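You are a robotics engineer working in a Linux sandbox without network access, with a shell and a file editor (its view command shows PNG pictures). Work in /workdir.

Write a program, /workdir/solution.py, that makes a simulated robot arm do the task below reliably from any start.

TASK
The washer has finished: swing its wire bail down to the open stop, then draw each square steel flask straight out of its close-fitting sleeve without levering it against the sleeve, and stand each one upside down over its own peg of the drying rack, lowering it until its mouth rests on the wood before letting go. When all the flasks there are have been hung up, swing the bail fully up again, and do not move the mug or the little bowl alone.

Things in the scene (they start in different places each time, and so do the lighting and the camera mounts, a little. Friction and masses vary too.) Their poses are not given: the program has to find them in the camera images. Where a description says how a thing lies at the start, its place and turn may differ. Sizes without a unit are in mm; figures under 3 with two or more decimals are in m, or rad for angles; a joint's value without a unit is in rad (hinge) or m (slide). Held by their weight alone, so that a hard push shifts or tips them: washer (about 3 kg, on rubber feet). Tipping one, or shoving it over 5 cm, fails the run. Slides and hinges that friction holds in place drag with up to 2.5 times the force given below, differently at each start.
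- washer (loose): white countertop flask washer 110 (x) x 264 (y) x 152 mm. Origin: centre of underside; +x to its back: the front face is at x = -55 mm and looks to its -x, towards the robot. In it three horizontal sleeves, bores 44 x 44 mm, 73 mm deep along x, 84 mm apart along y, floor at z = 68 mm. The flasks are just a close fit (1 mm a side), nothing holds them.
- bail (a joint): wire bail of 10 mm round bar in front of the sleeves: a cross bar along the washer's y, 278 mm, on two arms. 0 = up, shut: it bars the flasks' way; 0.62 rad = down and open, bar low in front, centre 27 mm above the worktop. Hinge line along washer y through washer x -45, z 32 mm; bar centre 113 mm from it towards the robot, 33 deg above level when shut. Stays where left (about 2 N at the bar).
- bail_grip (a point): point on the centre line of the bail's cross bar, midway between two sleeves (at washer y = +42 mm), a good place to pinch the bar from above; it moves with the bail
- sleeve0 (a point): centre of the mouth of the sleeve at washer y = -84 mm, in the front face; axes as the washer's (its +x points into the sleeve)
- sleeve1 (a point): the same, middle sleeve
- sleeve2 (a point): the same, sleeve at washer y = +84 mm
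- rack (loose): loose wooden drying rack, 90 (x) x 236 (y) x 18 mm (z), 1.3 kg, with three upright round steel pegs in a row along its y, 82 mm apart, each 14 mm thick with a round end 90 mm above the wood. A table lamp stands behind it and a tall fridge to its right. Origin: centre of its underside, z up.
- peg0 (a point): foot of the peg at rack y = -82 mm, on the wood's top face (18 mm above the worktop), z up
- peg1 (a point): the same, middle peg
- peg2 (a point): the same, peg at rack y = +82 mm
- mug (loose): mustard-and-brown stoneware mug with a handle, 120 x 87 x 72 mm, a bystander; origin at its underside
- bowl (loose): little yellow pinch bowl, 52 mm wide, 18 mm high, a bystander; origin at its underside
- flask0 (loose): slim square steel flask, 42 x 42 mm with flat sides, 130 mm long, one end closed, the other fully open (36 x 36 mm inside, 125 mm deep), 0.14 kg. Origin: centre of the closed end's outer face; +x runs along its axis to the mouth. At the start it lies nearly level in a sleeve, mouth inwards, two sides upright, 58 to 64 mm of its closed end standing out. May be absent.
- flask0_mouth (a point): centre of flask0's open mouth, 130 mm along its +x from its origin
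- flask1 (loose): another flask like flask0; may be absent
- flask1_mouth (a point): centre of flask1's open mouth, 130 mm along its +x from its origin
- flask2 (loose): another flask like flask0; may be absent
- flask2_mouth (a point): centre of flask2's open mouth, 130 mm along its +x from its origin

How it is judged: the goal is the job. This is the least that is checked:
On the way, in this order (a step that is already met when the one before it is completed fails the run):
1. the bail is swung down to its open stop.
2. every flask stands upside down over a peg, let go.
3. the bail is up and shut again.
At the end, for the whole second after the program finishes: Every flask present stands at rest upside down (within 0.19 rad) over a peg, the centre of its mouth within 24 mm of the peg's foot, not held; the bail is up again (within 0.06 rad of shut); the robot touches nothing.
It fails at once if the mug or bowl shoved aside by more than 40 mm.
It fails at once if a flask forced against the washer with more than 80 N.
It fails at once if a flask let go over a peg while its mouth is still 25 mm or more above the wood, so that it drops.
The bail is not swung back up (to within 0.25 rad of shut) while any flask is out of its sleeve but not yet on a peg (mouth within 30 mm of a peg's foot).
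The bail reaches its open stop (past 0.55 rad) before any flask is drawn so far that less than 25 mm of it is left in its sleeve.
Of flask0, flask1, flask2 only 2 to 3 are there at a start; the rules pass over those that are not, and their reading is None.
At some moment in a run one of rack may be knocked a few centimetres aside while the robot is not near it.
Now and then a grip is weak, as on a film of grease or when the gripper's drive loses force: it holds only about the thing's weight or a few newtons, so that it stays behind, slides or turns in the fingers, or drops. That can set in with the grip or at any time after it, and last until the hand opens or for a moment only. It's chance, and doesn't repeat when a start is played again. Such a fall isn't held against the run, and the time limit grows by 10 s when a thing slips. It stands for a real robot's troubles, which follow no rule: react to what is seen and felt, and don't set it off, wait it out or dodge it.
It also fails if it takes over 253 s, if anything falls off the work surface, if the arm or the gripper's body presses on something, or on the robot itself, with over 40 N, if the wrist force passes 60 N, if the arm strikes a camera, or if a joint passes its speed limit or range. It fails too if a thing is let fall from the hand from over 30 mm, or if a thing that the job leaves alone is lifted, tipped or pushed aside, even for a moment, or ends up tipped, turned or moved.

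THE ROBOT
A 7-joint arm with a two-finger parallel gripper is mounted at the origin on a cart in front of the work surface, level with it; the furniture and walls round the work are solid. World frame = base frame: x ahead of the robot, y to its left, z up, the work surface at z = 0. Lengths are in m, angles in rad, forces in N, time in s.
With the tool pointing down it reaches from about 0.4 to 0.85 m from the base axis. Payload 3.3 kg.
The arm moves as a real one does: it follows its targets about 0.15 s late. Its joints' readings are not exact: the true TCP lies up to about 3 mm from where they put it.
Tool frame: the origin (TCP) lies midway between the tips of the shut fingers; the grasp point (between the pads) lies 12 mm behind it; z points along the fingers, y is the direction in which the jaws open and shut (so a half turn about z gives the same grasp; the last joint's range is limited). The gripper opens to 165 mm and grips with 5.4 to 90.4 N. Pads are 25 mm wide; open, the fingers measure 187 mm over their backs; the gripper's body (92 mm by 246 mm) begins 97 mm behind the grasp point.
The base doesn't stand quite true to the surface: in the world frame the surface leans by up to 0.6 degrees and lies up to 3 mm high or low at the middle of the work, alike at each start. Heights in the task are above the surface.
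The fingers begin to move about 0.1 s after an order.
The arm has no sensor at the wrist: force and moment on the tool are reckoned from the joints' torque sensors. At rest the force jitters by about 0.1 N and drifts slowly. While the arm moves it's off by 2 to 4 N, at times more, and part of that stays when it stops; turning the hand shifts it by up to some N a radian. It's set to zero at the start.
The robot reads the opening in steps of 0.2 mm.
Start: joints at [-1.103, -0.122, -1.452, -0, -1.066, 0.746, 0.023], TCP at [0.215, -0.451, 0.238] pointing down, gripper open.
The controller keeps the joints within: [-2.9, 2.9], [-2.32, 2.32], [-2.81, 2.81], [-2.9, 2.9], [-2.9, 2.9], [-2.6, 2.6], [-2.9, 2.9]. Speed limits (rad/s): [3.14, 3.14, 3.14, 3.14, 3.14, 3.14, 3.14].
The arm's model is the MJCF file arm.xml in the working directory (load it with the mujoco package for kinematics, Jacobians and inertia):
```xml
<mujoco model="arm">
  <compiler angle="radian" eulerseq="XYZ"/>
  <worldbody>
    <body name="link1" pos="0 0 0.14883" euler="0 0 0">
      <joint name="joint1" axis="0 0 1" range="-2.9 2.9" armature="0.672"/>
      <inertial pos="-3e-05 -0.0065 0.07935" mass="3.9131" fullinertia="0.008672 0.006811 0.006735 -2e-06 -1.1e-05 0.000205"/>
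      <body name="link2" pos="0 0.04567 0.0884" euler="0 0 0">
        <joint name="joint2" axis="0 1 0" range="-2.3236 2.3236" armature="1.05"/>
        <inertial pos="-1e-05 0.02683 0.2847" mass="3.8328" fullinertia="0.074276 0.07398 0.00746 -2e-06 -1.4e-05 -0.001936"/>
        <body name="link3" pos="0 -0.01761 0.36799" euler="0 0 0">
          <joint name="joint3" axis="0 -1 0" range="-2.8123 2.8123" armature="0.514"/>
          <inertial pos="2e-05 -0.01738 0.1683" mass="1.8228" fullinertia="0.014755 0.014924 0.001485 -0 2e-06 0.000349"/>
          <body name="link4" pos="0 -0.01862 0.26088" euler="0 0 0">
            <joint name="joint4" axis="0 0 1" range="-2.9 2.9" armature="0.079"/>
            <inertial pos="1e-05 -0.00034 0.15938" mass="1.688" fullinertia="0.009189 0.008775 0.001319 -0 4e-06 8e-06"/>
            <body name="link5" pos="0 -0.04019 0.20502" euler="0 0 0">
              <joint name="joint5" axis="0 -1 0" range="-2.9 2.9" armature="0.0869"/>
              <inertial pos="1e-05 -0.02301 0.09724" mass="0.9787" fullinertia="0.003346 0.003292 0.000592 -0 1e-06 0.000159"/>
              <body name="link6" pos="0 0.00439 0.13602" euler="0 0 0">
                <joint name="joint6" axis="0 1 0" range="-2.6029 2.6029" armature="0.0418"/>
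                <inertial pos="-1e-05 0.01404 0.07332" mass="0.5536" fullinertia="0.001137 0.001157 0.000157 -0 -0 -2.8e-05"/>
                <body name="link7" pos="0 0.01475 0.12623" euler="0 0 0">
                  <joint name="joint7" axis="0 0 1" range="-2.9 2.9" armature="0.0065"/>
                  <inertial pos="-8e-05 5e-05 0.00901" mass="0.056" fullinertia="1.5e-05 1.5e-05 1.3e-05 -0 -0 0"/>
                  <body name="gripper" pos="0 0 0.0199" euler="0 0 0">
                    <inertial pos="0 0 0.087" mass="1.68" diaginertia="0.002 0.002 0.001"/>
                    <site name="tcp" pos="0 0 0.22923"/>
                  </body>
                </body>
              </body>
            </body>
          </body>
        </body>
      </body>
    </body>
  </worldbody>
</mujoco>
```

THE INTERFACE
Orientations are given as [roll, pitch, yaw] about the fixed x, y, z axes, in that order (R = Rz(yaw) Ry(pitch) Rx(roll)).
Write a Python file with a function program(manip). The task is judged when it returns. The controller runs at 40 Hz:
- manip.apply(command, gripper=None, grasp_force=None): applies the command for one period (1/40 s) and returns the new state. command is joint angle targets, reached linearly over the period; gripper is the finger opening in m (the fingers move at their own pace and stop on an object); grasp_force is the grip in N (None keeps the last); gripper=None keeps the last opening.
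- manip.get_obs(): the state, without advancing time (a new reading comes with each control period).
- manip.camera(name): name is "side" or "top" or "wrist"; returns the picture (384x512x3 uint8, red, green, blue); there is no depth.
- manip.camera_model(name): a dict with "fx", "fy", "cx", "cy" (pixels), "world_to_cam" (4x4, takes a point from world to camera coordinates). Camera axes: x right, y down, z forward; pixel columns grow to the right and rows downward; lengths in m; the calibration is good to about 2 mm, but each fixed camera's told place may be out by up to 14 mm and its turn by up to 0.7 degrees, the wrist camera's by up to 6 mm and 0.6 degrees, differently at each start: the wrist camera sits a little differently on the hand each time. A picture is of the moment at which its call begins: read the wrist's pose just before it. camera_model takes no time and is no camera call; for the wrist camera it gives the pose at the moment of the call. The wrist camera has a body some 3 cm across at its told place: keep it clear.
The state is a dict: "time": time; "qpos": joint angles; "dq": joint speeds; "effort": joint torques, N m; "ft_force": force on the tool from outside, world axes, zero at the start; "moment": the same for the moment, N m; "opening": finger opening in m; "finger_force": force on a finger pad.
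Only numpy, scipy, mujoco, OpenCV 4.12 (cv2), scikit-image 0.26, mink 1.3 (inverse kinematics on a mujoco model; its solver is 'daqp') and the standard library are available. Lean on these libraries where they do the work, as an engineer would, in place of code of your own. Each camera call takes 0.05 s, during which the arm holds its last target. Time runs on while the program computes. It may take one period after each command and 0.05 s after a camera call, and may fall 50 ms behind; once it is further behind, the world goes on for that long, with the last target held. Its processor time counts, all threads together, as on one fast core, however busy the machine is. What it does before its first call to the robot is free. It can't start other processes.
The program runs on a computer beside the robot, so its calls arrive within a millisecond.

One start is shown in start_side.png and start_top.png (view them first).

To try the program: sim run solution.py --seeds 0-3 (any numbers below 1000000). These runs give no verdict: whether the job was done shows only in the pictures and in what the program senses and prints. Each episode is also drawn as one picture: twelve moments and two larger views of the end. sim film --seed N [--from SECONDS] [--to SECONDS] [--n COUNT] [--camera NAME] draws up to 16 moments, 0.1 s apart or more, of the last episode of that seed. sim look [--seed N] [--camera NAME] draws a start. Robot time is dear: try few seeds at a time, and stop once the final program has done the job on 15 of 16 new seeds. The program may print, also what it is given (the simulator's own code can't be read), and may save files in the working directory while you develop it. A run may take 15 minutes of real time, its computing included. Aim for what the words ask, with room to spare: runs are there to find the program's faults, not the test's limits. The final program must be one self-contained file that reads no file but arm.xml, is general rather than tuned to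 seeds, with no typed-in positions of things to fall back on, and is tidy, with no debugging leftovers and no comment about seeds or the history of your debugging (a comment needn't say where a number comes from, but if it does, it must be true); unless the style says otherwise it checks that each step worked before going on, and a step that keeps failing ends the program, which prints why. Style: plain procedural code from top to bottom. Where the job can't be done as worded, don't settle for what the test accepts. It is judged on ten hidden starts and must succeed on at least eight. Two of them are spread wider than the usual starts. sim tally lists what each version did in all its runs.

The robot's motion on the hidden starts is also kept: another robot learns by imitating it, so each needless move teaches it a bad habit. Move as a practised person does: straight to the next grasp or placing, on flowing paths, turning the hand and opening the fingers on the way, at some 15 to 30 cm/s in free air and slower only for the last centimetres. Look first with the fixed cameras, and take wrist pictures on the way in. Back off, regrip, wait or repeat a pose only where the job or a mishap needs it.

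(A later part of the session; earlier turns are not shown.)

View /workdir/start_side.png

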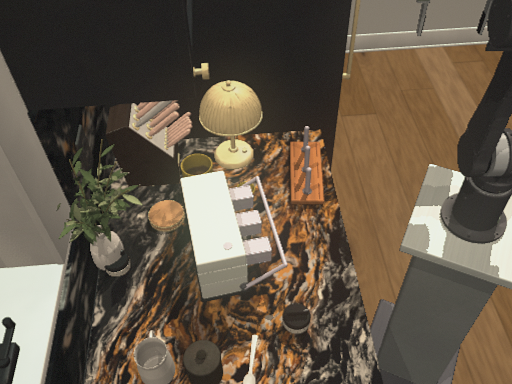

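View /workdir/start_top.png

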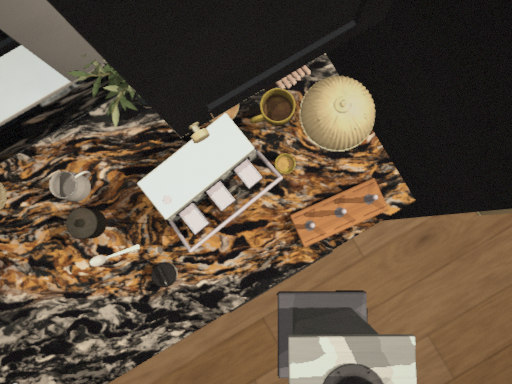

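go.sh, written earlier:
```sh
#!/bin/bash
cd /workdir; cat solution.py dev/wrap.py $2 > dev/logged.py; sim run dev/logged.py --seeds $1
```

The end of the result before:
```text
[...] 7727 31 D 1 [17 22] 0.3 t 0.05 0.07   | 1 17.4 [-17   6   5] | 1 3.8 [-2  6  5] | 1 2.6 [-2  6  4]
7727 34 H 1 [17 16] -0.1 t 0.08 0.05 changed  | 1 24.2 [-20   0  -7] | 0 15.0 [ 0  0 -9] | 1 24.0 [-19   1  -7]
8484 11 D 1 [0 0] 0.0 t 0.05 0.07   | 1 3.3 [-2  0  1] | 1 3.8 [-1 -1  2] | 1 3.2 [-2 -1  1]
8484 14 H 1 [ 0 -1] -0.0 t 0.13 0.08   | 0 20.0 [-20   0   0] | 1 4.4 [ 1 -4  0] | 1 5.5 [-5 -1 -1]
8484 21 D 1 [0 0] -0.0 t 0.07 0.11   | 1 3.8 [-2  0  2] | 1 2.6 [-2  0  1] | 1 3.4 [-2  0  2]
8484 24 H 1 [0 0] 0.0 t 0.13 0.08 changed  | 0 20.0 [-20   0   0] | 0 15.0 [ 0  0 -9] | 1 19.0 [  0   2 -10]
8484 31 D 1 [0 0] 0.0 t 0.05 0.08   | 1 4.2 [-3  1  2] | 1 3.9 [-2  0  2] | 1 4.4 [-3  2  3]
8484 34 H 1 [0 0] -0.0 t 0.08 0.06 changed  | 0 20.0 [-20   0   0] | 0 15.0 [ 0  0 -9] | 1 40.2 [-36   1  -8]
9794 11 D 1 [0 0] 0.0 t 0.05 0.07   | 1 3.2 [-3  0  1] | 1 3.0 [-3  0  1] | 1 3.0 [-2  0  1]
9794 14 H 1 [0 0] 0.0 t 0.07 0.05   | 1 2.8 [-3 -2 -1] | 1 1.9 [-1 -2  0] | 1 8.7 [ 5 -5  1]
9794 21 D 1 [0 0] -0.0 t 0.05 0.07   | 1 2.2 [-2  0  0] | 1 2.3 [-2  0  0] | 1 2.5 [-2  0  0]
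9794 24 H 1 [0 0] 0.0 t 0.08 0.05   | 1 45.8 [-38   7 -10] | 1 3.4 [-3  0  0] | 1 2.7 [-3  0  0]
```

```bash
cd /workdir && wc -l solution.py && sed -n 1,420p solution.py
```

```bash
cd /workdir && sed -n 420,830p solution.py
```

```bash
cd /workdir && sed -n 830,1300p solution.py
```

```bash
cd /workdir && for f in dev/wrap.py dev/go.sh dev/show.py dev/t14.py dev/viz.py dev/dry2.py dev/ed.py dev/pick.py dev/common.py; do echo "=== $f"; cat $f; done
```

```text
1351 solution.py
"""Unload the flask washer: bail down, each flask upside down over a peg, bail up.

The fixed cameras find things; the wrist camera refines them on the way in. All pictures
feed one Kalman filter that holds the poses of the cameras, the washer and the rack.
A hand pose is [x, y, z, heading, pitch, spin]: the grasp point and Z-Y-Z Euler angles.
"""
from itertools import combinations, permutations, product
from types import SimpleNamespace

import cv2
import mink
import mujoco
import numpy as np
from scipy.spatial.transform import Rotation

TICK = 1 / 40
GRASP_TO_TCP = 0.012
REACH = (0.33, 0.90)

# Sizes of things, each in its own frame.
WASHER_BOX = np.array([[-0.055, -0.132, 0.0], [0.055, 0.132, 0.152]])
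RACK_BOX = np.array([[-0.045, -0.118, 0.0], [0.045, 0.118, 0.018]])
FLASK_BOX = np.array([[0.0, -0.021, -0.021], [0.130, 0.021, 0.021]])
FLASK_LENGTH, FLASK_WIDTH = 0.130, 0.042
SLEEVE_Y = (-0.084, 0.0, 0.084)
SLEEVE_FRONT, SLEEVE_Z, FLASK_END_X = -0.055, 0.089, -0.116
BEZEL_HALF = 0.026
PEG_Y = (-0.082, 0.0, 0.082)
PEG_FOOT, PEG_TIP, PEG_RADIUS, COLLAR_RADIUS = 0.018, 0.108, 0.007, 0.012
HINGE = np.array([-0.045, 0.0, 0.032])
BAIL_ARM, BAIL_HALF, BAIL_RADIUS = 0.113, 0.138, 0.005
BAIL_RISE, BAIL_OPEN = np.radians(33), 0.62
# Holes in the hand's bracket, from the grasp point, measured in wrist pictures.
BRACKET_HOLES = np.array([[-56.0, 8.35, -122.1], [-56.0, -6.9, -122.1],
                          [-41.95, 8.35, -127.9], [-41.95, -7.0, -127.9]]) / 1000

# A grip on a flask is [along, up, tilt]: the grasp point in the flask's frame, and the
# angle between the fingers and the flask's axis.
GRIP_ALONG, GRIP_UP = 0.030, -0.003
TILTS = np.radians([45, 37, 53, 61])
FLASK_OPENING, FLASK_FORCE = 0.064, 45.0
BAIL_OPENING, BAIL_FORCE = 0.028, 14.0
DRAWN_END_X = SLEEVE_FRONT - FLASK_LENGTH - 0.012
HOVER = PEG_TIP + 0.022

METRIC = np.array([1, 1, 1, 0.2, 0.2, 0.2])
SPEED, ACCELERATION, JOINT_SPEED = 0.28, 0.8, 1.9
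ROOM = 0.03
UP = np.array([0, 0, 1.0, 0, 0, 0])
BUMP = 12.0

# The filter's state: a small shift and turn of each of these, in its own frame.
SLOT = {name: slice(6 * i, 6 * i + 6)
        for i, name in enumerate(("top", "side", "wrist", "washer", "rack"))}
ARM_ERROR = [0.0008] * 3 + [0.001, 0.001, 0.002]
LIGHT, WOOD, STEEL = range(3)
RANDOM = np.random.default_rng(0)


# ---------------------------------------------------------------- geometry

def frame(position=(0, 0, 0), turn=(0, 0, 0)):
    """4x4 pose from a position and a rotation vector."""
    pose = np.eye(4)
    pose[:3, :3] = cv2.Rodrigues(np.array(turn, float))[0]
    pose[:3, 3] = position
    return pose


def moved(pose, points):
    return np.asarray(points) @ pose[:3, :3].T + pose[:3, 3]


def unit(vectors):
    return vectors / np.linalg.norm(vectors, axis=-1, keepdims=True)


def bearing(point):
    return np.arctan2(point[1], point[0])


def heading(pose):
    return bearing(pose[:, 0])


def wrapped(angle):
    return (angle + np.pi) % (2 * np.pi) - np.pi


def hand_frame(pose):
    matrix = frame(pose[:3])
    matrix[:3, :3] = Rotation.from_euler("ZYZ", pose[3:]).as_matrix()
    return matrix


def bail_frame(s, angle):
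    """Origin on the hinge line, the arms along -x."""
    return s.pose["washer"] @ frame(HINGE, (0, BAIL_RISE - angle, 0))


def bar_centre(s, angle, y):
    return moved(bail_frame(s, angle), (-BAIL_ARM, y, 0))


def frames(positions, headings, dips, rolls=0.0):
    """Poses whose x axes have these headings and dip this far below level."""
    angles = np.stack(np.broadcast_arrays(headings, dips, rolls), axis=-1)
    poses = np.zeros(angles.shape[:-1] + (4, 4))
    poses[..., :3, :3] = Rotation.from_euler("ZYX", angles).as_matrix()
    poses[..., :3, 3], poses[..., 3, 3] = positions, 1
    return poses


def held_frame(grip):
    """The flask's pose in the hand's frame, for one grip or many."""
    grip = np.asarray(grip)
    return np.linalg.inv(frames(grip[..., [0, 0, 1]] * [1, 0, 1], 0.0, np.pi / 2 + grip[..., 2]))


def gripping(end, turn, dip, grip):
    """The hand's pose for a grip on a flask whose closed end is at `end`."""
    point = moved(frame(end, (0, 0, turn)) @ frame(turn=(0, dip, 0)), (grip[0], 0, grip[1]))
    return np.r_[point, turn, np.pi / 2 + dip + grip[2], 0]


def backed(pose, distance, up=0.0):
    """A hand pose drawn back along the fingers, and raised."""
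    return pose + np.r_[(0, 0, up) - distance * hand_frame(pose)[:3, 2], 0, 0, 0]


def in_sleeve(s, sleeve, end=FLASK_END_X):
    return s.pose["washer"] @ frame((end, SLEEVE_Y[sleeve], SLEEVE_Z))


def peg_point(s, peg, height=PEG_FOOT):
    return moved(s.pose["rack"], (0, PEG_Y[peg], height))


def on_peg(s, peg, turn):
    """Pose of a flask standing over a peg, turned by `turn` on the rack."""
    top = frame((0, PEG_Y[peg], PEG_FOOT + FLASK_LENGTH), (0, 0, turn))
    return s.pose["rack"] @ top @ frame(turn=(0, np.pi / 2, 0))


# ---------------------------------------------------------------- the robot's model of the scene

def build_scene(s, lamp=None, walls=()):
    """A MuJoCo model for clearances and lines of sight.

    Geom group 0 may look like steel, group 1 does not, and group 3 hides nothing from view.
    """
    fixed = ['<geom group="3" pos="{} {} 0.4" size="{} 0.002 0.5" xyaxes="{} {} 0 {} {} 0"/>'.format(
        *(a + b)[:2] / 2, np.linalg.norm(b - a) / 2, *(b - a)[:2], a[1] - b[1], b[0] - a[0]) for a, b in walls]
    if lamp is not None:
        fixed.append('<geom group="1" type="sphere" pos="{} {} {}" size="{}"/>'.format(*lamp))
    pegs = [f'<geom type="capsule" fromto="0 {y} 0.018 0 {y} 0.101" size="0.007"/>' for y in PEG_Y]
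    rods = [f'<geom type="capsule" fromto="{ends}" size="0.005"/>' for ends in
            ("0 0.138 0 -0.113 0.138 0", "-0.113 0.138 0 -0.113 -0.138 0", "-0.113 -0.138 0 0 -0.138 0")]
    flasks = [f'<body name="flask{i}" mocap="true"><geom pos="0.065 0 0" size="0.065 0.021 0.021"/></body>'
              for i in range(3)]
    links = [f'<body name="link{i}" mocap="true"><geom type="capsule" conaffinity="0" '
             f'fromto="0 0 0 0 0 {length}" size="{radius}"/></body>'
             for i, length, radius in ((2, 0.37, 0.07), (3, 0.26, 0.07), (4, 0.2, 0.08), (5, 0.14, 0.06))]
    # Moving boxes are meshes, because MuJoCo's box-to-box test gives no sound gaps.
    cube = " ".join(map(str, np.ravel(list(product((-1, 1), repeat=3)))))
    meshes = [f'<mesh name="{name}" vertex="{cube}" scale="{size}"/>' for name, size in (
        ("case", "0.030 0.123 0.0455"), ("rail", "0.021 0.123 0.015"), ("bracket", "0.018 0.0135 0.002"),
        ("finger", "0.0125 0.006 0.055"), ("flask", "0.065 0.021 0.021"))]
    s.scene = mujoco.MjData(mujoco.MjModel.from_xml_string(f"""
    <mujoco>
      <option><flag midphase="disable" multiccd="disable"/></option>
      <default>
        <geom type="box" contype="0" conaffinity="1"/>
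        <default class="moving"><geom type="mesh" contype="1" conaffinity="0" margin="{ROOM}"/></default>
      </default>
      <asset>{"".join(meshes)}</asset>
      <worldbody>
        <geom group="3" type="plane" size="2 2 1"/>
        <geom type="capsule" fromto="0 0 0 0 0 0.237" size="0.09"/>
        {"".join(fixed + flasks + links)}
        <body name="washer" mocap="true"><geom pos="0 0 0.076" size="0.055 0.132 0.076"/></body>
        <body name="bail" mocap="true">{"".join(rods)}</body>
        <body name="rack" mocap="true">
          <geom group="1" pos="0 0 0.009" size="0.045 0.118 0.009"/>{"".join(pegs)}
        </body>
        <body name="hand" childclass="moving"><freejoint/>
          <geom mesh="case" pos="0 0 -0.1715"/>
          <geom mesh="rail" pos="0 0 -0.112"/>
          <geom mesh="bracket" pos="-0.0432 0 -0.126" euler="0 22.4 0"/>
          <geom group="3" type="sphere" pos="-0.066 0.012 -0.198" size="0.024"/>
          <geom type="capsule" fromto="0 0 -0.25 0 0 -0.365" size="0.045"/>
          <geom name="left" mesh="finger" pos="0 0.03 -0.043"/>
          <geom name="right" mesh="finger" pos="0 -0.03 -0.043"/>
        </body>
        <body name="held" childclass="moving"><freejoint/><geom mesh="flask" pos="0.065 0 0"/></body>
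      </worldbody>
    </mujoco>"""))


def put(s, name, pose):
    """Place a body of the scene model; None takes it out of the way."""
    body = s.scene.model.body(name)
    pose = frame((0, 0, 5 + body.id)) if pose is None else pose
    quat = np.zeros(4)
    mujoco.mju_mat2Quat(quat, pose[:3, :3].ravel())
    if body.mocapid[0] >= 0:
        s.scene.mocap_pos[body.mocapid[0]], s.scene.mocap_quat[body.mocapid[0]] = pose[:3, 3], quat
    else:
        start = s.scene.model.jnt_qposadr[body.jntadr[0]]
        s.scene.qpos[start:start + 7] = np.r_[pose[:3, 3], quat]


def arrange(s, opening, pegs=None):
    """Bring the scene model up to date; `pegs` stands in for the flasks now on pegs."""
    flasks = [on_peg(s, *item) for item in (s.pegs if pegs is None else pegs).items()]
    flasks += [in_sleeve(s, *item) for item in s.sleeves.items()]
    for i in range(3):
        put(s, f"flask{i}", flasks[i] if i < len(flasks) else None)
    put(s, "washer", s.pose["washer"])
    put(s, "bail", bail_frame(s, s.bail))
    put(s, "rack", s.pose["rack"])
    s.scene.model.geom("left").pos[1] = opening / 2 + 0.006
    s.scene.model.geom("right").pos[1] = -opening / 2 - 0.006


def stage(s, view):
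    """Set the scene model as it was when a picture was taken."""
    arrange(s, view.opening)
    put(s, "hand", view.hand)
    put(s, "held", None if s.grip is None else view.hand @ held_frame(s.grip))
    for name, pose in view.links.items():
        put(s, name, None if view.name == "wrist" else pose)
    mujoco.mj_kinematics(s.scene.model, s.scene)


def in_sight(s, view, points, body):
    """Which of these world points on `body` show in the picture."""
    stage(s, view)
    eye = camera_pose(s, view)[:3, 3].copy()
    hits, distance = np.zeros(len(points), np.int32), np.zeros(len(points))
    mujoco.mj_multiRay(s.scene.model, s.scene, eye, unit(points - eye).ravel(), np.uint8([1, 1, 0, 0, 0, 0]),
                       True, s.scene.model.body(body).id, hits, distance, None, len(points), 3.0)
    pixels = project(s, view, points)
    inside = ((pixels > 3) & (pixels < np.array(view.image.shape[1::-1]) - 4)).all(axis=1)
    return inside & ((hits < 0) | (distance > np.linalg.norm(points - eye, axis=1) - 0.003))


def known_depths(s, view):
    """For each pixel, the rough depth of the nearest known thing that may look like a flask; 9 where there is none."""
    stage(s, view)
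    model, depths = s.scene.model, np.full(view.image.shape[:2], 9, np.float32)
    signs = np.array(list(product((-1, 1), repeat=3)))
    centres = moved(np.linalg.inv(camera_pose(s, view)), s.scene.geom_xpos)[:, 2]
    centres[model.geom_bodyid == model.body("hand").id] = 0
    for geom in np.argsort(-centres):
        if model.geom_group[geom] == 0 and model.geom_bodyid[geom] != model.body("held").id \
                and s.scene.geom_xpos[geom, 2] < 2:
            corners = model.geom_aabb[geom, :3] + signs * (model.geom_aabb[geom, 3:] + 0.0005)
            pixels = project(s, view, s.scene.geom_xpos[geom] + corners @ s.scene.geom_xmat[geom].reshape(3, 3).T)
            cv2.fillConvexPoly(depths, cv2.convexHull(np.int32(np.rint(pixels))), float(centres[geom]))
    return depths


# ---------------------------------------------------------------- pictures

def measured_hand(s):
    s.joints.update(s.obs["qpos"])
    tcp = s.joints.get_transform_frame_to_world("tcp", "site").as_matrix()
    return tcp @ frame((0, 0, -GRASP_TO_TCP))


def take_picture(s, name):
    """A picture, with the arm's pose at that moment and how light, wooden and steely each pixel is."""
    s.obs = s.manip.get_obs()
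    hand, lens = measured_hand(s), s.manip.camera_model(name)
    links = {f"link{i}": s.joints.get_transform_frame_to_world(f"link{i}", "body").as_matrix()
             for i in range(2, 6)}
    if name not in s.pose:
        told = np.linalg.inv(lens["world_to_cam"])
        s.pose[name] = np.linalg.inv(hand) @ told if name == "wrist" else told
    image = s.manip.camera(name).astype(np.float32) / 255
    hue, saturation, value = cv2.split(cv2.cvtColor(image, cv2.COLOR_RGB2HSV))
    light = np.sqrt(value * (1 - saturation))
    wood = (np.clip((9 - abs(hue - 26)) / 3, 0, 1) * np.clip((0.2 - abs(saturation - 0.56)) / 0.06, 0, 1)
            * np.clip((value - 0.22) / 0.2, 0, 1))
    steel = np.clip((0.3 - saturation) / 0.2, 0, 1) * np.clip((value - 0.15) / 0.2, 0, 1)
    return SimpleNamespace(
        name=name, image=image, hand=hand, links=links, opening=s.obs["opening"],
        hsv=(hue, saturation, value), channels=(light, wood, steel),
        focal=np.array([lens["fx"], lens["fy"]]), centre=np.array([lens["cx"], lens["cy"]]))


def camera_pose(s, view):
    return view.hand @ s.pose["wrist"] if view.name == "wrist" else s.pose[view.name]


def project(s, view, points):
    local = moved(np.linalg.inv(camera_pose(s, view)), points)
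    return view.focal * local[..., :2] / np.maximum(local[..., 2:], 0.01) + view.centre


def rays(s, view, pixels):
    """The camera's place and the world directions of these pixels."""
    pose = camera_pose(s, view)
    local = np.c_[(np.atleast_2d(pixels) - view.centre) / view.focal, np.ones(len(np.atleast_2d(pixels)))]
    return pose[:3, 3], unit(local @ pose[:3, :3].T)


def sample(picture, pixels):
    flat = pixels.reshape(len(pixels), -1, 2).astype(np.float32)
    return cv2.remap(picture, flat, None, cv2.INTER_LINEAR).reshape(pixels.shape[:-1])


# ---------------------------------------------------------------- outlines and their fit

def pieces(a, b, outward, channel, length=0.03):
    """An edge cut into rows of [start, end, outward direction, channel]."""
    ends = np.linspace(a, b, max(1, round(np.linalg.norm(b - a) / length)) + 1)
    return [np.r_[p, q, outward, channel] for p, q in zip(ends, ends[1:])]


def moved_outline(pose, rows):
    return np.c_[moved(pose, rows[:, :3]), moved(pose, rows[:, 3:6]), rows[:, 6:9] @ pose[:3, :3].T, rows[:, 9]]


def rod_outline(a, b, radius, eye, channel):
    a, b = np.array(a, float), np.array(b, float)
    side = unit(np.cross(b - a, a - eye))
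    return [row for out in (side, -side) for row in pieces(a + radius * out, b + radius * out, out, channel)]


def box_outline(box, radius, eye, channel):
    """Silhouette, from `eye`, of a box whose edges are rounded."""
    rows, core = [], box + [[radius], [-radius]]
    facing = np.array([eye < box[0], eye > box[1]])
    for along, i, j in ((0, 1, 2), (1, 2, 0), (2, 0, 1)):
        for p, q in ((0, 0), (0, 1), (1, 0), (1, 1)):
            if facing[p, i] != facing[q, j]:
                ends = core + [[0.002], [-0.002]]
                ends[:, i], ends[:, j] = core[p, i], core[q, j]
                out = unit(np.cross(ends[1] - ends[0], ends[0] - eye))
                out *= np.sign(out @ (ends[0] - box.mean(axis=0)))
                rows += pieces(*(ends + radius * out), out, channel)
    return rows


def washer_outline(eye):
    """The case's upper silhouette, the lid's near edges and the sleeves' black frames."""
    rows = [row for row in box_outline(WASHER_BOX, 0.004, eye, LIGHT) if min(row[2], row[5]) > 0.05]
    x, y, z = WASHER_BOX[1] - 0.0012
    if eye[0] < -x:
        rows += pieces(np.array([-x, 0.006 - y, z]), np.array([-x, y - 0.006, z]), (-1, 0, -1), LIGHT)
    if eye[1] > y:
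        rows += pieces(np.array([0.006 - x, y, z]), np.array([x - 0.006, y, z]), (0, 1, -1), LIGHT)
    if eye[0] < -0.15 and np.linalg.norm(eye) < 0.7:
        for centre in SLEEVE_Y:
            left, right = (np.array([SLEEVE_FRONT, centre + k * BEZEL_HALF, 0.090 + BEZEL_HALF]) for k in (1, -1))
            rows += pieces(left, right, (0, 0, -1), LIGHT)
            rows += pieces(left, left - [0, 0, 0.035], (0, -1, 0), LIGHT)
            rows += pieces(right, right - [0, 0, 0.035], (0, 1, 0), LIGHT)
    return rows


def rack_outline(eye):
    """The board's silhouette, the pegs, and the near half of the collar at each peg's foot."""
    rows = box_outline(RACK_BOX, 0.003, eye, WOOD)
    for y in PEG_Y:
        foot = np.array([0, y, PEG_FOOT])
        rows += rod_outline(foot + [0, 0, 0.012], (0, y, PEG_TIP - 0.006), PEG_RADIUS, eye, STEEL)
        for angle in bearing(eye - foot) + np.radians([-55, 0, 55]):
            out, side = np.array([[np.cos(angle), np.sin(angle), 0], [-np.sin(angle), np.cos(angle), 0]])
            a, b = (foot + COLLAR_RADIUS * (0.96 * out + k * side) for k in (-0.45, 0.45))
            rows += [np.r_[a, b, -out, WOOD], np.r_[a, b, out, STEEL]]
    return rows


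def bail_outline(eye, angles):
    """The bail at each of these angles, in the washer's frame, the same number of pieces for each."""
    middle = frame(HINGE, (0, BAIL_RISE - np.mean(angles), 0))
    eye = moved(np.linalg.inv(middle), eye)
    rows = rod_outline((-BAIL_ARM, -0.13, 0), (-BAIL_ARM, 0.13, 0), BAIL_RADIUS, eye, STEEL)
    for y in (-BAIL_HALF, BAIL_HALF):
        rows += rod_outline((-0.105, y, 0), (-0.025, y, 0), BAIL_RADIUS, eye, STEEL)
    return np.vstack([moved_outline(frame(HINGE, (0, BAIL_RISE - angle, 0)), np.array(rows)) for angle in angles])


def visible_edges(s, view, pose, outline, body):
    """The pieces of an outline that show in a picture: ends, middles, pixels and pixel normals."""
    eye = camera_pose(s, view)[:3, 3]
    rows = np.array(outline(moved(np.linalg.inv(pose), eye)))
    ends = moved(pose, rows[:, :6].reshape(-1, 2, 3))
    pixels = project(s, view, ends)
    along = pixels[:, 1] - pixels[:, 0]
    keep = in_sight(s, view, ends.reshape(-1, 3), body).reshape(-1, 2).all(axis=1)
    keep &= np.linalg.norm(along, axis=1) > 4
    rows, ends, pixels, normals = rows[keep], ends[keep], pixels[keep], unit(along[keep]) @ [[0, 1], [-1, 0]]
    outward = project(s, view, ends[:, 0] + 0.001 * rows[:, 6:9] @ pose[:3, :3].T) - pixels[:, 0]
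    normals *= np.sign((normals * outward).sum(axis=1, keepdims=True))
    return SimpleNamespace(middles=ends.mean(axis=1), pixels=pixels, normals=normals, channel=rows[:, 9],
                           keep=keep, scale=view.focal[0] / np.linalg.norm(ends[:, 0] - eye, axis=1))


def edge_strength(view, edges, offsets):
    """How sharply each piece's channel falls outwards, at these pixel offsets along its normal."""
    spots = edges.pixels[:, :1] + np.linspace(0.06, 0.94, 8)[:, None] * np.diff(edges.pixels, axis=1)
    spots = spots[:, :, None] + offsets[:, None] * edges.normals[:, None, None]
    strength = np.zeros((len(spots), len(offsets)))
    for channel, knee in ((LIGHT, 0.2), (WOOD, 0.7), (STEEL, 0.7)):
        rows = edges.channel == channel
        if rows.any():
            step = edges.normals[rows, None, None]
            fall = (sample(view.channels[channel], spots[rows] - step)
                    - sample(view.channels[channel], spots[rows] + step))
            strength[rows] = np.tanh(fall / knee).mean(axis=1)
    return strength


def pixel_jacobian(s, view, points, normals, body=None):
    """Change of the points' pixels along `normals` with the filter's state."""
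    camera = camera_pose(s, view)
```

```text
    camera = camera_pose(s, view)
    local = moved(np.linalg.inv(camera), points)
    scaled = normals * view.focal / local[:, 2:]
    slope = np.c_[scaled, -(scaled * local[:, :2]).sum(axis=1) / local[:, 2]]
    jacobian = np.zeros((len(points), len(s.covariance)))
    jacobian[:, SLOT[view.name]] = -np.c_[slope, np.cross(local, slope)]
    if body:
        slope = slope @ camera[:3, :3].T @ s.pose[body][:3, :3]
        jacobian[:, SLOT[body]] = np.c_[slope, np.cross(moved(np.linalg.inv(s.pose[body]), points), slope)]
    return jacobian


def correct(s, poses, change):
    for name in poses.keys() & SLOT.keys():
        s.pose[name] = poses[name] @ frame(*change[SLOT[name]].reshape(2, 3))


def loosen(s, name, spread):
    s.covariance[SLOT[name], SLOT[name]] += np.diag(np.square(spread))


def best_guess(strength, offsets, jacobian, covariance):
    """The likely change of state that lays most pieces on edges (cross-entropy search)."""
    root = np.linalg.cholesky(covariance)
    gains, sizes, directions = np.linalg.svd(jacobian @ root, full_matrices=False)
    gains, directions = gains[:, :5] * sizes[:5], directions[:5]
    draws = 1.3 * RANDOM.standard_normal((1500, len(directions)))
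    step = offsets[1] - offsets[0]
    for blur in (2.0, 1.5, 1.0, 0.6):
        smooth = cv2.GaussianBlur(np.maximum(strength, 0) ** 2, (0, 1), blur / step) * (1 + blur)
        index = np.clip(np.rint((draws @ gains.T - offsets[0]) / step), 0, len(offsets) - 1).astype(int)
        score = smooth[np.arange(len(smooth)), index].sum(axis=1) - 0.1 * (draws ** 2).sum(axis=1)
        elite = draws[np.argsort(-score)[:12]]
        jitter = np.minimum(0.5, blur / np.abs(gains).max(axis=0))
        draws = np.r_[elite, np.repeat(elite, 50, axis=0) + jitter * RANDOM.standard_normal((600, len(jitter)))]
    return root @ directions.T @ elite[0]


def refine(s, views, body):
    """Update the filter with a body's outline. Returns how much was found: 0, and no change, if too little."""
    outline = washer_outline if body == "washer" else rack_outline
    before, change, offsets = dict(s.pose), np.zeros(len(s.covariance)), np.arange(-3, 3.1, 0.5)
    for search in (True, False, False):
        seen = [(view, visible_edges(s, view, s.pose[body], outline, body)) for view in views]
        jacobian = np.vstack([pixel_jacobian(s, view, edges.middles, edges.normals, body) for view, edges in seen])
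        if len(jacobian) < 6:
            s.pose = before
            return 0.0
        if search:
            span = min(90, 3 + 3 * np.sqrt(((jacobian @ s.covariance) * jacobian).sum(axis=1).max()))
            wide = np.arange(-span, span, 1.0)
            change = best_guess(np.vstack([edge_strength(*pair, wide) for pair in seen]), wide, jacobian, s.covariance)
        else:
            strength = np.vstack([edge_strength(*pair, offsets) for pair in seen])
            peak, where = strength.max(axis=1), offsets[strength.argmax(axis=1)]
            mass = np.maximum(strength - 0.5 * peak[:, None], 1e-9) * (abs(offsets - where[:, None]) < 2.1)
            found = (mass @ offsets) / mass.sum(axis=1) + jacobian @ change
            noise = 0.4 + 0.0008 * np.concatenate([edges.scale for _, edges in seen])
            for _ in range(4):
                misfit = (found - jacobian @ change) / noise
                weight = (peak > 0.3) * peak / (noise * (1 + misfit ** 2 / 3)) ** 2
                covariance = np.linalg.inv(np.linalg.inv(s.covariance) + jacobian.T * weight @ jacobian)
                change = covariance @ (jacobian.T @ (weight * found))
        correct(s, before, change)
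    agreed = (peak > 0.3) & (abs(misfit) < 1.5)
    if agreed.mean() < 0.35 or agreed.sum() < 5:
        s.pose = before
        return 0.0
    s.covariance = (covariance + covariance.T) / 2
    return peak[agreed].sum()


def calibrate_wrist(s, view):
    """Find how the wrist camera sits on the hand from the four holes in the bracket."""
    grey, holes = view.hsv[2], moved(view.hand, BRACKET_HOLES)
    plate = cv2.morphologyEx(grey, cv2.MORPH_CLOSE, np.ones((15, 15)))
    spots = cv2.GaussianBlur((plate - grey) / (plate + 0.08), (0, 0), 2.5)
    told = np.rint(project(s, view, holes)).astype(int)
    fit = np.minimum.reduce([spots[v - 35:v + 36, u - 35:u + 36] for u, v in told])
    _, darkness, _, shift = cv2.minMaxLoc(fit)
    if darkness < 0.1:
        return
    found, (rows, columns) = [], np.mgrid[-9:10, -9:10]
    for u, v in told + shift - 35:
        patch, disc = grey[v - 9:v + 10, u - 9:u + 10], np.hypot(rows, columns) < 8.5
        mass = np.clip((0.8 - patch / np.percentile(patch[~disc], 30)) / 0.15, 1e-6, 1) * disc
        found.append([u + np.average(columns, weights=mass), v + np.average(rows, weights=mass)])
    before, change = dict(s.pose), np.zeros(len(s.covariance))
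    for _ in range(3):
        jacobian = pixel_jacobian(s, view, np.repeat(holes, 2, axis=0), np.tile(np.eye(2), (4, 1))) / 0.5
        misfit = (found - project(s, view, holes)).ravel() / 0.5
        covariance = np.linalg.inv(np.linalg.inv(s.covariance) + jacobian.T @ jacobian)
        change = covariance @ jacobian.T @ (misfit + jacobian @ change)
        correct(s, before, change)
    s.covariance = covariance
    loosen(s, "wrist", [0.0003, 0.0005, 0.0005, 0, 0, 0])


# ---------------------------------------------------------------- finding things

def find_top_face(s, view, mask, box, pegs=()):
    """Pose of the box, within reach, whose top face fits a mask of the top picture best, steel at its pegs."""
    cell, count, best = 0.005, 200, (0.25, None)
    inner = np.rint((box[1, :2] - box[0, :2]) / cell / 2).astype(int) * 2 - 1
    outer = inner + 6
    grid = np.dstack(np.meshgrid(*[cell * (np.arange(count, dtype=np.float32) - count / 2)] * 2))
    square = np.array([[0, 0], [0, count - 1], [count - 1, 0], [count - 1, count - 1]])
    layers = cv2.merge([np.float32(mask), view.channels[STEEL]])
    for yaw in np.radians(np.arange(0, 180, 5)):
        plane = frame(np.r_[camera_pose(s, view)[:2, 3], box[1, 2]], (0, 0, yaw))
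        corners = project(s, view, moved(plane, np.c_[cell * (square - count / 2), np.zeros(4)]))
        warp = cv2.getPerspectiveTransform(np.float32(corners), np.float32(square))
        face, steel = cv2.split(cv2.warpPerspective(layers, warp, (count, count)))
        filled, around = (cv2.boxFilter(face, -1, tuple(size), normalize=False) for size in (inner, outer))
        score = filled / inner.prod() - (around - filled) / (outer.prod() - inner.prod())
        for y in pegs:
            score += 0.2 * np.roll(cv2.blur(steel, (5, 5)), -round(y / cell), axis=0)
        base = np.linalg.inv(plane)[:2, 3]
        distance = np.hypot(grid[..., 0] - base[0], grid[..., 1] - base[1])
        _, fit, _, (column, row) = cv2.minMaxLoc(score, np.uint8((distance > REACH[0]) & (distance < REACH[1])))
        if fit > best[0]:
            x, y, _ = moved(plane, np.r_[grid[row, column], 0])
            best = fit, frame((x, y, 0), (0, 0, yaw if x * np.cos(yaw) + y * np.sin(yaw) > 0 else yaw - np.pi))
    return best[1]


def largest_blob(mask, width):
    """Contour of the largest part of a mask that is at least `width` pixels wide."""
    disc = cv2.getStructuringElement(cv2.MORPH_ELLIPSE, (width, width))
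    contours, _ = cv2.findContours(cv2.morphologyEx(np.uint8(mask), cv2.MORPH_OPEN, disc),
                                   cv2.RETR_EXTERNAL, cv2.CHAIN_APPROX_NONE)
    return max(contours, key=cv2.contourArea, default=None)


def find_lamp(s, top, side):
    """The cream lampshade as a ball (x, y, z, radius): its disc from above, its dome from the side."""
    hue, saturation, value = cv2.split(cv2.cvtColor(cv2.blur(top.image, (3, 3)), cv2.COLOR_RGB2HSV))
    cream = np.uint8((hue > 33) & (hue < 65) & (saturation > 0.13) & (saturation < 0.55) & (value > 0.35))
    corners = np.stack(np.meshgrid(*WASHER_BOX.T), axis=-1).reshape(-1, 3)
    cv2.fillConvexPoly(cream, cv2.convexHull(np.int32(project(s, top, moved(s.pose["washer"], corners)))), 0)
    shade = largest_blob(cv2.medianBlur(cream, 5), 17)
    if shade is None:
        return None
    middle, width = cv2.minEnclosingCircle(shade)
    eye, line = rays(s, top, middle)
    centres = eye + line * (np.arange(0.05, 0.4, 0.003)[:, None] - eye[2]) / line[0, 2]
    radii = width / top.focal[0] * moved(np.linalg.inv(s.pose["top"]), centres)[:, 2]
    widths = radii * side.focal[0] / moved(np.linalg.inv(s.pose["side"]), centres)[:, 2]
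    dome = np.c_[np.cos(np.linspace(0, np.pi, 30)), -np.sin(np.linspace(0, np.pi, 30))]
    inside, outside = (sample(side.hsv[2], project(s, side, centres)[:, None] + k * widths[:, None, None] * dome)
                       for k in (0.88, 1.06))
    best = (inside - outside).mean(axis=1).argmax()
    return np.r_[centres[best], radii[best]]


def map_surroundings(s, top, side):
    """Put the lampshade and the tall black furniture (as walls along its outline) into the scene model."""
    dark, walls = largest_blob(cv2.blur(top.hsv[2], (3, 3)) < 0.19, 25), []
    if dark is not None:
        eye, lines = rays(s, top, cv2.approxPolyDP(dark, 2, True)[:, 0])
        foot = eye - lines * eye[2] / lines[:, 2:]
        walls = list(zip(foot, np.roll(foot, 1, axis=0)))
    build_scene(s, find_lamp(s, top, side), walls)


def filled_sleeves(s, views):
    """The sleeves that have steel in front of them, each with the washer x of its flask's closed end."""
    patch = np.array(list(product(np.linspace(0.008, 0.04, 7), np.linspace(-0.014, 0.014, 7), [0.021])))
    return {i: FLASK_END_X for i in range(3) if 0.65 < np.mean(
        [sample(view.channels[STEEL], project(s, view, moved(in_sleeve(s, i), patch))) for view in views])}


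def bail_angle(s, views):
    """The angle at which the bail's outline lies best on edges of the pictures."""
    angles = np.arange(-0.04, BAIL_OPEN + 0.05, 0.015)
    fits = np.zeros(len(angles))
    for view in views:
        edges = visible_edges(s, view, s.pose["washer"], lambda eye: bail_outline(eye, angles), "bail")
        strength = np.zeros(len(edges.keep))
        strength[edges.keep] = edge_strength(view, edges, np.arange(-1.0, 2)).mean(axis=1)
        fits += strength.reshape(len(angles), -1).sum(axis=1)
    return angles[np.argmax(fits)]


def track_washer(s):
    """Refine the washer with a wrist picture; the arm's own error shifts it a little each time."""
    loosen(s, "washer", ARM_ERROR)
    refine(s, [take_picture(s, "wrist")], "washer")


def track_rack(s, views):
    """Refine the rack where it was, or some centimetres aside if that fits clearly better. False if not seen."""
    loosen(s, "rack", ARM_ERROR)
    before = dict(s.pose), s.covariance.copy()
    unmoved = refine(s, views, "rack")
    kept = s.pose, s.covariance
    s.pose, s.covariance = before
    loosen(s, "rack", [0.02, 0.02, 0, 0, 0, 0.04])
    knocked = refine(s, views, "rack")
    if knocked < unmoved + 2:
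        s.pose, s.covariance = kept
    return max(unmoved, knocked) > 0


# ---------------------------------------------------------------- finding a flask

def flask_marks():
    """Points on a flask's faces with their normals, and along its edges with the normals of the faces beside them."""
    skin, normals, rims, besides = [], [], [], []
    grids = [np.linspace(0.003, 0.127, 8), np.linspace(-0.016, 0.016, 3), np.linspace(-0.016, 0.016, 3)]
    sides = [(axis, end, np.eye(3)[axis] * (2 * end - 1)) for axis, end in product(range(3), range(2))]
    for axis, end, normal in sides:
        face = list(product(*(grid if i != axis else [FLASK_BOX[end, i]] for i, grid in enumerate(grids)), [1]))
        skin, normals = skin + face, normals + [normal] * len(face)
    for first, second in combinations(sides, 2):
        if first[0] != second[0]:
            ends = FLASK_BOX * [1, 0.98, 0.98]
            for axis, end, _ in (first, second):
                ends[:, axis] = ends[end, axis]
            count = 10 if first[0] else 5
            rims += list(np.c_[np.linspace(*ends, 2 * count + 1)[1::2], np.ones(count)])
            besides += [[first[2], second[2], unit(ends[1] - ends[0])]] * count
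    return SimpleNamespace(skin=np.float32(skin).T, normals=np.float32(normals).T, rims=np.float32(rims).T,
                           besides=np.float32(besides).transpose(1, 2, 0))


def sight(s, view):
    """What a picture says about a missing or held flask.

    `steel` is +1 for steel that nothing else explains, -1 for no steel and 0 where it can't tell;
    `slopes` are the brightness gradients, each with the depth beyond which it is hidden.
    """
    steel, depths = view.channels[STEEL], known_depths(s, view)
    light = cv2.GaussianBlur(view.channels[LIGHT], (0, 0), 1.3 if view.name == "wrist" else 0.7)
    gain = 4.0 if view.name == "wrist" else 2.0
    return SimpleNamespace(
        view=view, steel=(steel * (1 - 0.8 * s.backdrop.get(view.name, 0)) - (1 - steel)) * (depths == 9),
        slopes=cv2.merge([cv2.Sobel(light, -1, 1, 0, scale=gain), cv2.Sobel(light, -1, 0, 1, scale=gain), depths]))


def flask_fit(s, sights, poses, held=False):
    """How well each flask pose covers steel and lies on edges, about 1 for a whole side. `held`: in the hand's frame."""
    total, marks = np.zeros(len(poses)), s.marks
    for seen in sights:
        view = seen.view
        lens = np.r_[np.c_[np.diag(view.focal), view.centre], [[0, 0, 1]]]
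        local = (np.linalg.inv(camera_pose(s, view)) @ (view.hand if held else np.eye(4)) @ poses)[:, :3]
        camera = np.float32(lens @ local)
        toward = np.float32(-np.einsum("ni,nij->nj", unit(local @ [FLASK_LENGTH / 2, 0, 0, 1]), local[:, :, :3]))
        u, v, depth = (camera @ marks.skin).transpose(1, 0, 2)
        covered = cv2.remap(seen.steel, u / depth, v / depth, cv2.INTER_LINEAR)
        total += (np.maximum(toward @ marks.normals, 0) * covered).sum(axis=1) / 48
        u, v, depth = (camera @ marks.rims).transpose(1, 0, 2)
        du, dv, dz = (camera[:, :, :3] @ marks.besides[2]).transpose(1, 0, 2)
        du, dv = du - dz * u / depth, dv - dz * v / depth
        x, y, hidden = cv2.split(cv2.remap(seen.slopes, u / depth, v / depth, cv2.INTER_LINEAR))
        length = np.hypot(du, dv) + 1e-6
        crisp = np.tanh(np.maximum(abs(x * dv - y * du) - 2 * abs(x * du + y * dv), 0) / length)
        facing = np.maximum(toward @ marks.besides[0], toward @ marks.besides[1]) > 0
        total += ((crisp - 0.2) * facing * (depth < hidden) * np.minimum(length / view.focal[0], 1)).sum(axis=1) / 40
    return total


def climb(score, draws, spread, rounds=5):
    """Cross-entropy search from these draws: the best score and its parameters."""
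    for step in range(rounds + 1):
        scores = score(draws)
        order = np.argsort(-scores)[:12]
        best = scores[order[0]], draws[order[0]]
        jitter = RANDOM.standard_normal((240, len(spread))) * spread * 0.7 ** step
        draws = np.r_[draws[order], np.repeat(draws[order], 20, axis=0) + jitter]
    return best


def measure_grip(s, views):
    """See how the flask sits in the fingers. True if it has slid or turned."""
    sights = [sight(s, view) for view in views]

    def score(grips):
        outside = np.maximum(abs(grips[:, :2] - [0.03, 0]) - [0.04, 0.025], 0).sum(axis=1)
        strain = np.linalg.norm((grips - s.grip) * [1, 2, 0.03], axis=1)
        return flask_fit(s, sights, held_frame(grips), True) - 50 * outside - 3 * strain

    near = s.grip + RANDOM.standard_normal((200, 3)) * [0.006, 0.002, 0.06]
    far = s.grip + RANDOM.uniform([-0.04, -0.012, -1.8], [0.015, 0.018, 0.8], (600, 3))
    fit, grip = climb(score, np.r_[[s.grip], near, far], [0.005, 0.004, 0.08], 4)
    mouths = (held_frame([grip, s.grip]) @ [FLASK_LENGTH, 0, 0, 1])[:, :3]
    changed = fit > score(s.grip[None])[0] + 0.15 and np.linalg.norm(mouths[0] - mouths[1]) > 0.006
    if changed:
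        s.grip = grip
    return changed


def search_sleeves(s, sights):
    """Best fit of a flask, drawn out some way and drooping, in a free sleeve: score, sleeve, closed end's x."""
    ends, droops = np.array(list(product(np.arange(-0.18, -0.105, 0.002), np.arange(-0.2, 0.01, 0.05)))).T
    fits = []
    for sleeve in {0, 1, 2} - set(s.sleeves):
        places = np.c_[ends, np.full(len(ends), SLEEVE_Y[sleeve]), SLEEVE_Z + droops * (SLEEVE_FRONT - ends)]
        scores = flask_fit(s, sights, s.pose["washer"] @ frames(places, 0.0, droops))
        fits.append((scores.max(), sleeve, ends[scores.argmax()]))
    return max(fits)


def search_pegs(s, sights):
    """Best fit of a flask standing round a free peg: score, peg, its turn on the rack."""
    shifts = np.linspace(-0.011, 0.011, 5)
    x, y, turns = np.array(list(product(shifts, shifts, np.radians(np.arange(0, 90, 15))))).T
    fits = []
    for peg in {0, 1, 2} - set(s.pegs):
        places = np.c_[x, y + PEG_Y[peg], np.full(len(x), PEG_FOOT + FLASK_LENGTH)]
        scores = flask_fit(s, sights, s.pose["rack"] @ frames(places, turns, np.pi / 2))
        fits.append((scores.max(), peg, turns[scores.argmax()]))
    return max(fits)


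def resting(s, states):
    """Flask poses from rows of [x, y, heading, dip, roll, lift]: the middle, and the lowest corner's height."""
    poses = frames(0.0, *states[:, 2:5].T)
    drop = abs(poses[:, 2, :3]) @ (FLASK_BOX[1] - FLASK_BOX[0]) / 2
    height = s.pose["washer"][2, 3] + drop + abs(states[:, 5])
    poses[:, :3, 3] = np.c_[states[:, :2], height] - poses[:, :3, 0] * FLASK_LENGTH / 2
    return poses


def search_worktop(s, sights):
    """Best fit of a flask lying, leaning or standing within reach: score and pose. The first sight is the top's."""
    eye, lines = rays(s, sights[0].view, np.argwhere(cv2.blur(sights[0].steel, (7, 7)) > 0.55)[:, ::-1])
    spots = (eye + lines * (FLASK_WIDTH - eye[2]) / lines[:, 2:])[:, :2]
    spots = spots[abs(np.linalg.norm(spots, axis=1) - np.mean(REACH)) < np.ptp(REACH) / 2]
    if len(spots) == 0:
        return 0.0, None
    count = 4000
    draws = np.c_[RANDOM.choice(spots, count) + RANDOM.normal(0, 0.008, (count, 2)),
                  RANDOM.uniform(-np.pi, np.pi, count), RANDOM.choice([0, 0, 0, 0.3, 0.3, 0.7, 1.1, np.pi / 2], count),
                  np.zeros(count), RANDOM.choice([0, 0, 0, PEG_FOOT], count)]

    def score(states):
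        return flask_fit(s, sights, resting(s, states)) - 0.3 * abs(states[:, 4]) - 5 * abs(states[:, 5])

    fit, state = climb(score, draws, [0.008, 0.008, 0.15, 0.15, 0.15, 0.005], 9)
    return fit, resting(s, state[None])[0]


def closed_end_first(s, views, pose):
    """The flask's pose, turned end for end if the dark disc that marks its closed end is at the other end."""
    grid = np.array(list(product([0], *[np.linspace(-0.017, 0.017, 9)] * 2)))
    shifts = np.array(list(product([0], *[np.linspace(-0.005, 0.005, 5)] * 2)))
    disc = np.clip((np.linalg.norm(grid, axis=1) - 0.0135) / 0.003, -1, 1)
    ends, votes = (pose, pose @ frame((FLASK_LENGTH, 0, 0), (0, np.pi, 0))), [0.0, 0.0]
    for view, (i, end) in product(views, enumerate(ends)):
        toward = camera_pose(s, view)[:3, 3] - end[:3, 3]
        facing = -end[:3, 0] @ unit(toward)
        if facing > 0.2 and in_sight(s, view, moved(end, grid), "held").mean() > 0.9:
            shades = sample(view.hsv[2], project(s, view, moved(end, shifts[:, None] + grid)))
            match = unit(shades - shades.mean(axis=1, keepdims=True)) @ unit(disc - disc.mean())
            votes[i] += (match.max() - 0.7) * facing / np.linalg.norm(toward)
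    return ends[np.argmax(votes)]


# ---------------------------------------------------------------- paths

def route(points, blend=0.08):
    """A dense path through hand poses, its corners rounded."""
    points, path = np.array(points), [points[0]]
    lengths = np.linalg.norm(np.diff(points, axis=0) * METRIC, axis=1) + 1e-9
    t = np.linspace(0, 1, 20)[:, None]
    for i in range(1, len(points) - 1):
        before, after = (points[i] + (points[j] - points[i]) * min(0.5, blend / length)
                         for j, length in ((i - 1, lengths[i - 1]), (i + 1, lengths[i])))
        path.extend((1 - t) ** 2 * before + 2 * t * (1 - t) * points[i] + t ** 2 * after)
    path = np.array(path + [points[-1]])
    along = travelled(path)
    return resampled(path, along, np.linspace(0, along[-1], 5 + int(along[-1] / 0.002)))


def travelled(path):
    return np.r_[0, np.cumsum(np.linalg.norm(np.diff(path, axis=0) * METRIC, axis=1) + 1e-9)]


def resampled(path, old, new):
    return np.column_stack([np.interp(new, old, column) for column in path.T])


def timed(path, speed=SPEED, arrival=0.05, departure=0.1):
    """One pose per tick along a dense path: slower in bends and over the first and last centimetres."""
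    along = travelled(path)
    bend = np.linalg.norm(np.gradient(np.gradient(path * METRIC, along, axis=0), along, axis=0), axis=1)
    limit = np.minimum.reduce([np.full(len(path), speed), np.sqrt(ACCELERATION / (bend + 1e-6)),
                               arrival + 4 * np.maximum(along[-1] - along - 0.008, 0), departure + 5 * along])
    limit[[0, -1]] = 0
    pace = np.sqrt((limit ** 2 + 2 * ACCELERATION * abs(along[:, None] - along)).min(axis=1))
    times = np.r_[0, np.cumsum(2 * np.diff(along) / (pace[1:] + pace[:-1]))]
    return resampled(path, times, np.linspace(0, times[-1], 2 + int(times[-1] / TICK))[1:])


def crowding(s, poses, grip=None):
    """For each hand pose in the scene as arranged: a cost for being near things, and the smallest gap."""
    model, data, poses = s.scene.model, s.scene, np.atleast_2d(poses)
    turns = Rotation.from_euler("ZYZ", poses[:, 3:])
    held = frame((0, 0, 5)) if grip is None else held_frame(grip)
    states = np.c_[poses[:, :3], turns.as_quat(scalar_first=True),
                   poses[:, :3] + (held[:3, 3] if grip is None else turns.apply(held[:3, 3])),
                   (turns * Rotation.from_matrix(held[:3, :3])).as_quat(scalar_first=True)]
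    gaps = np.full((len(poses), model.ngeom), ROOM)
    for state, gap in zip(states, gaps):
        data.qpos[:] = state
        mujoco.mj_kinematics(model, data)
        mujoco.mj_collision(model, data)
        if data.ncon:
            np.minimum.at(gap, data.contact.geom.min(axis=1), data.contact.dist)
```

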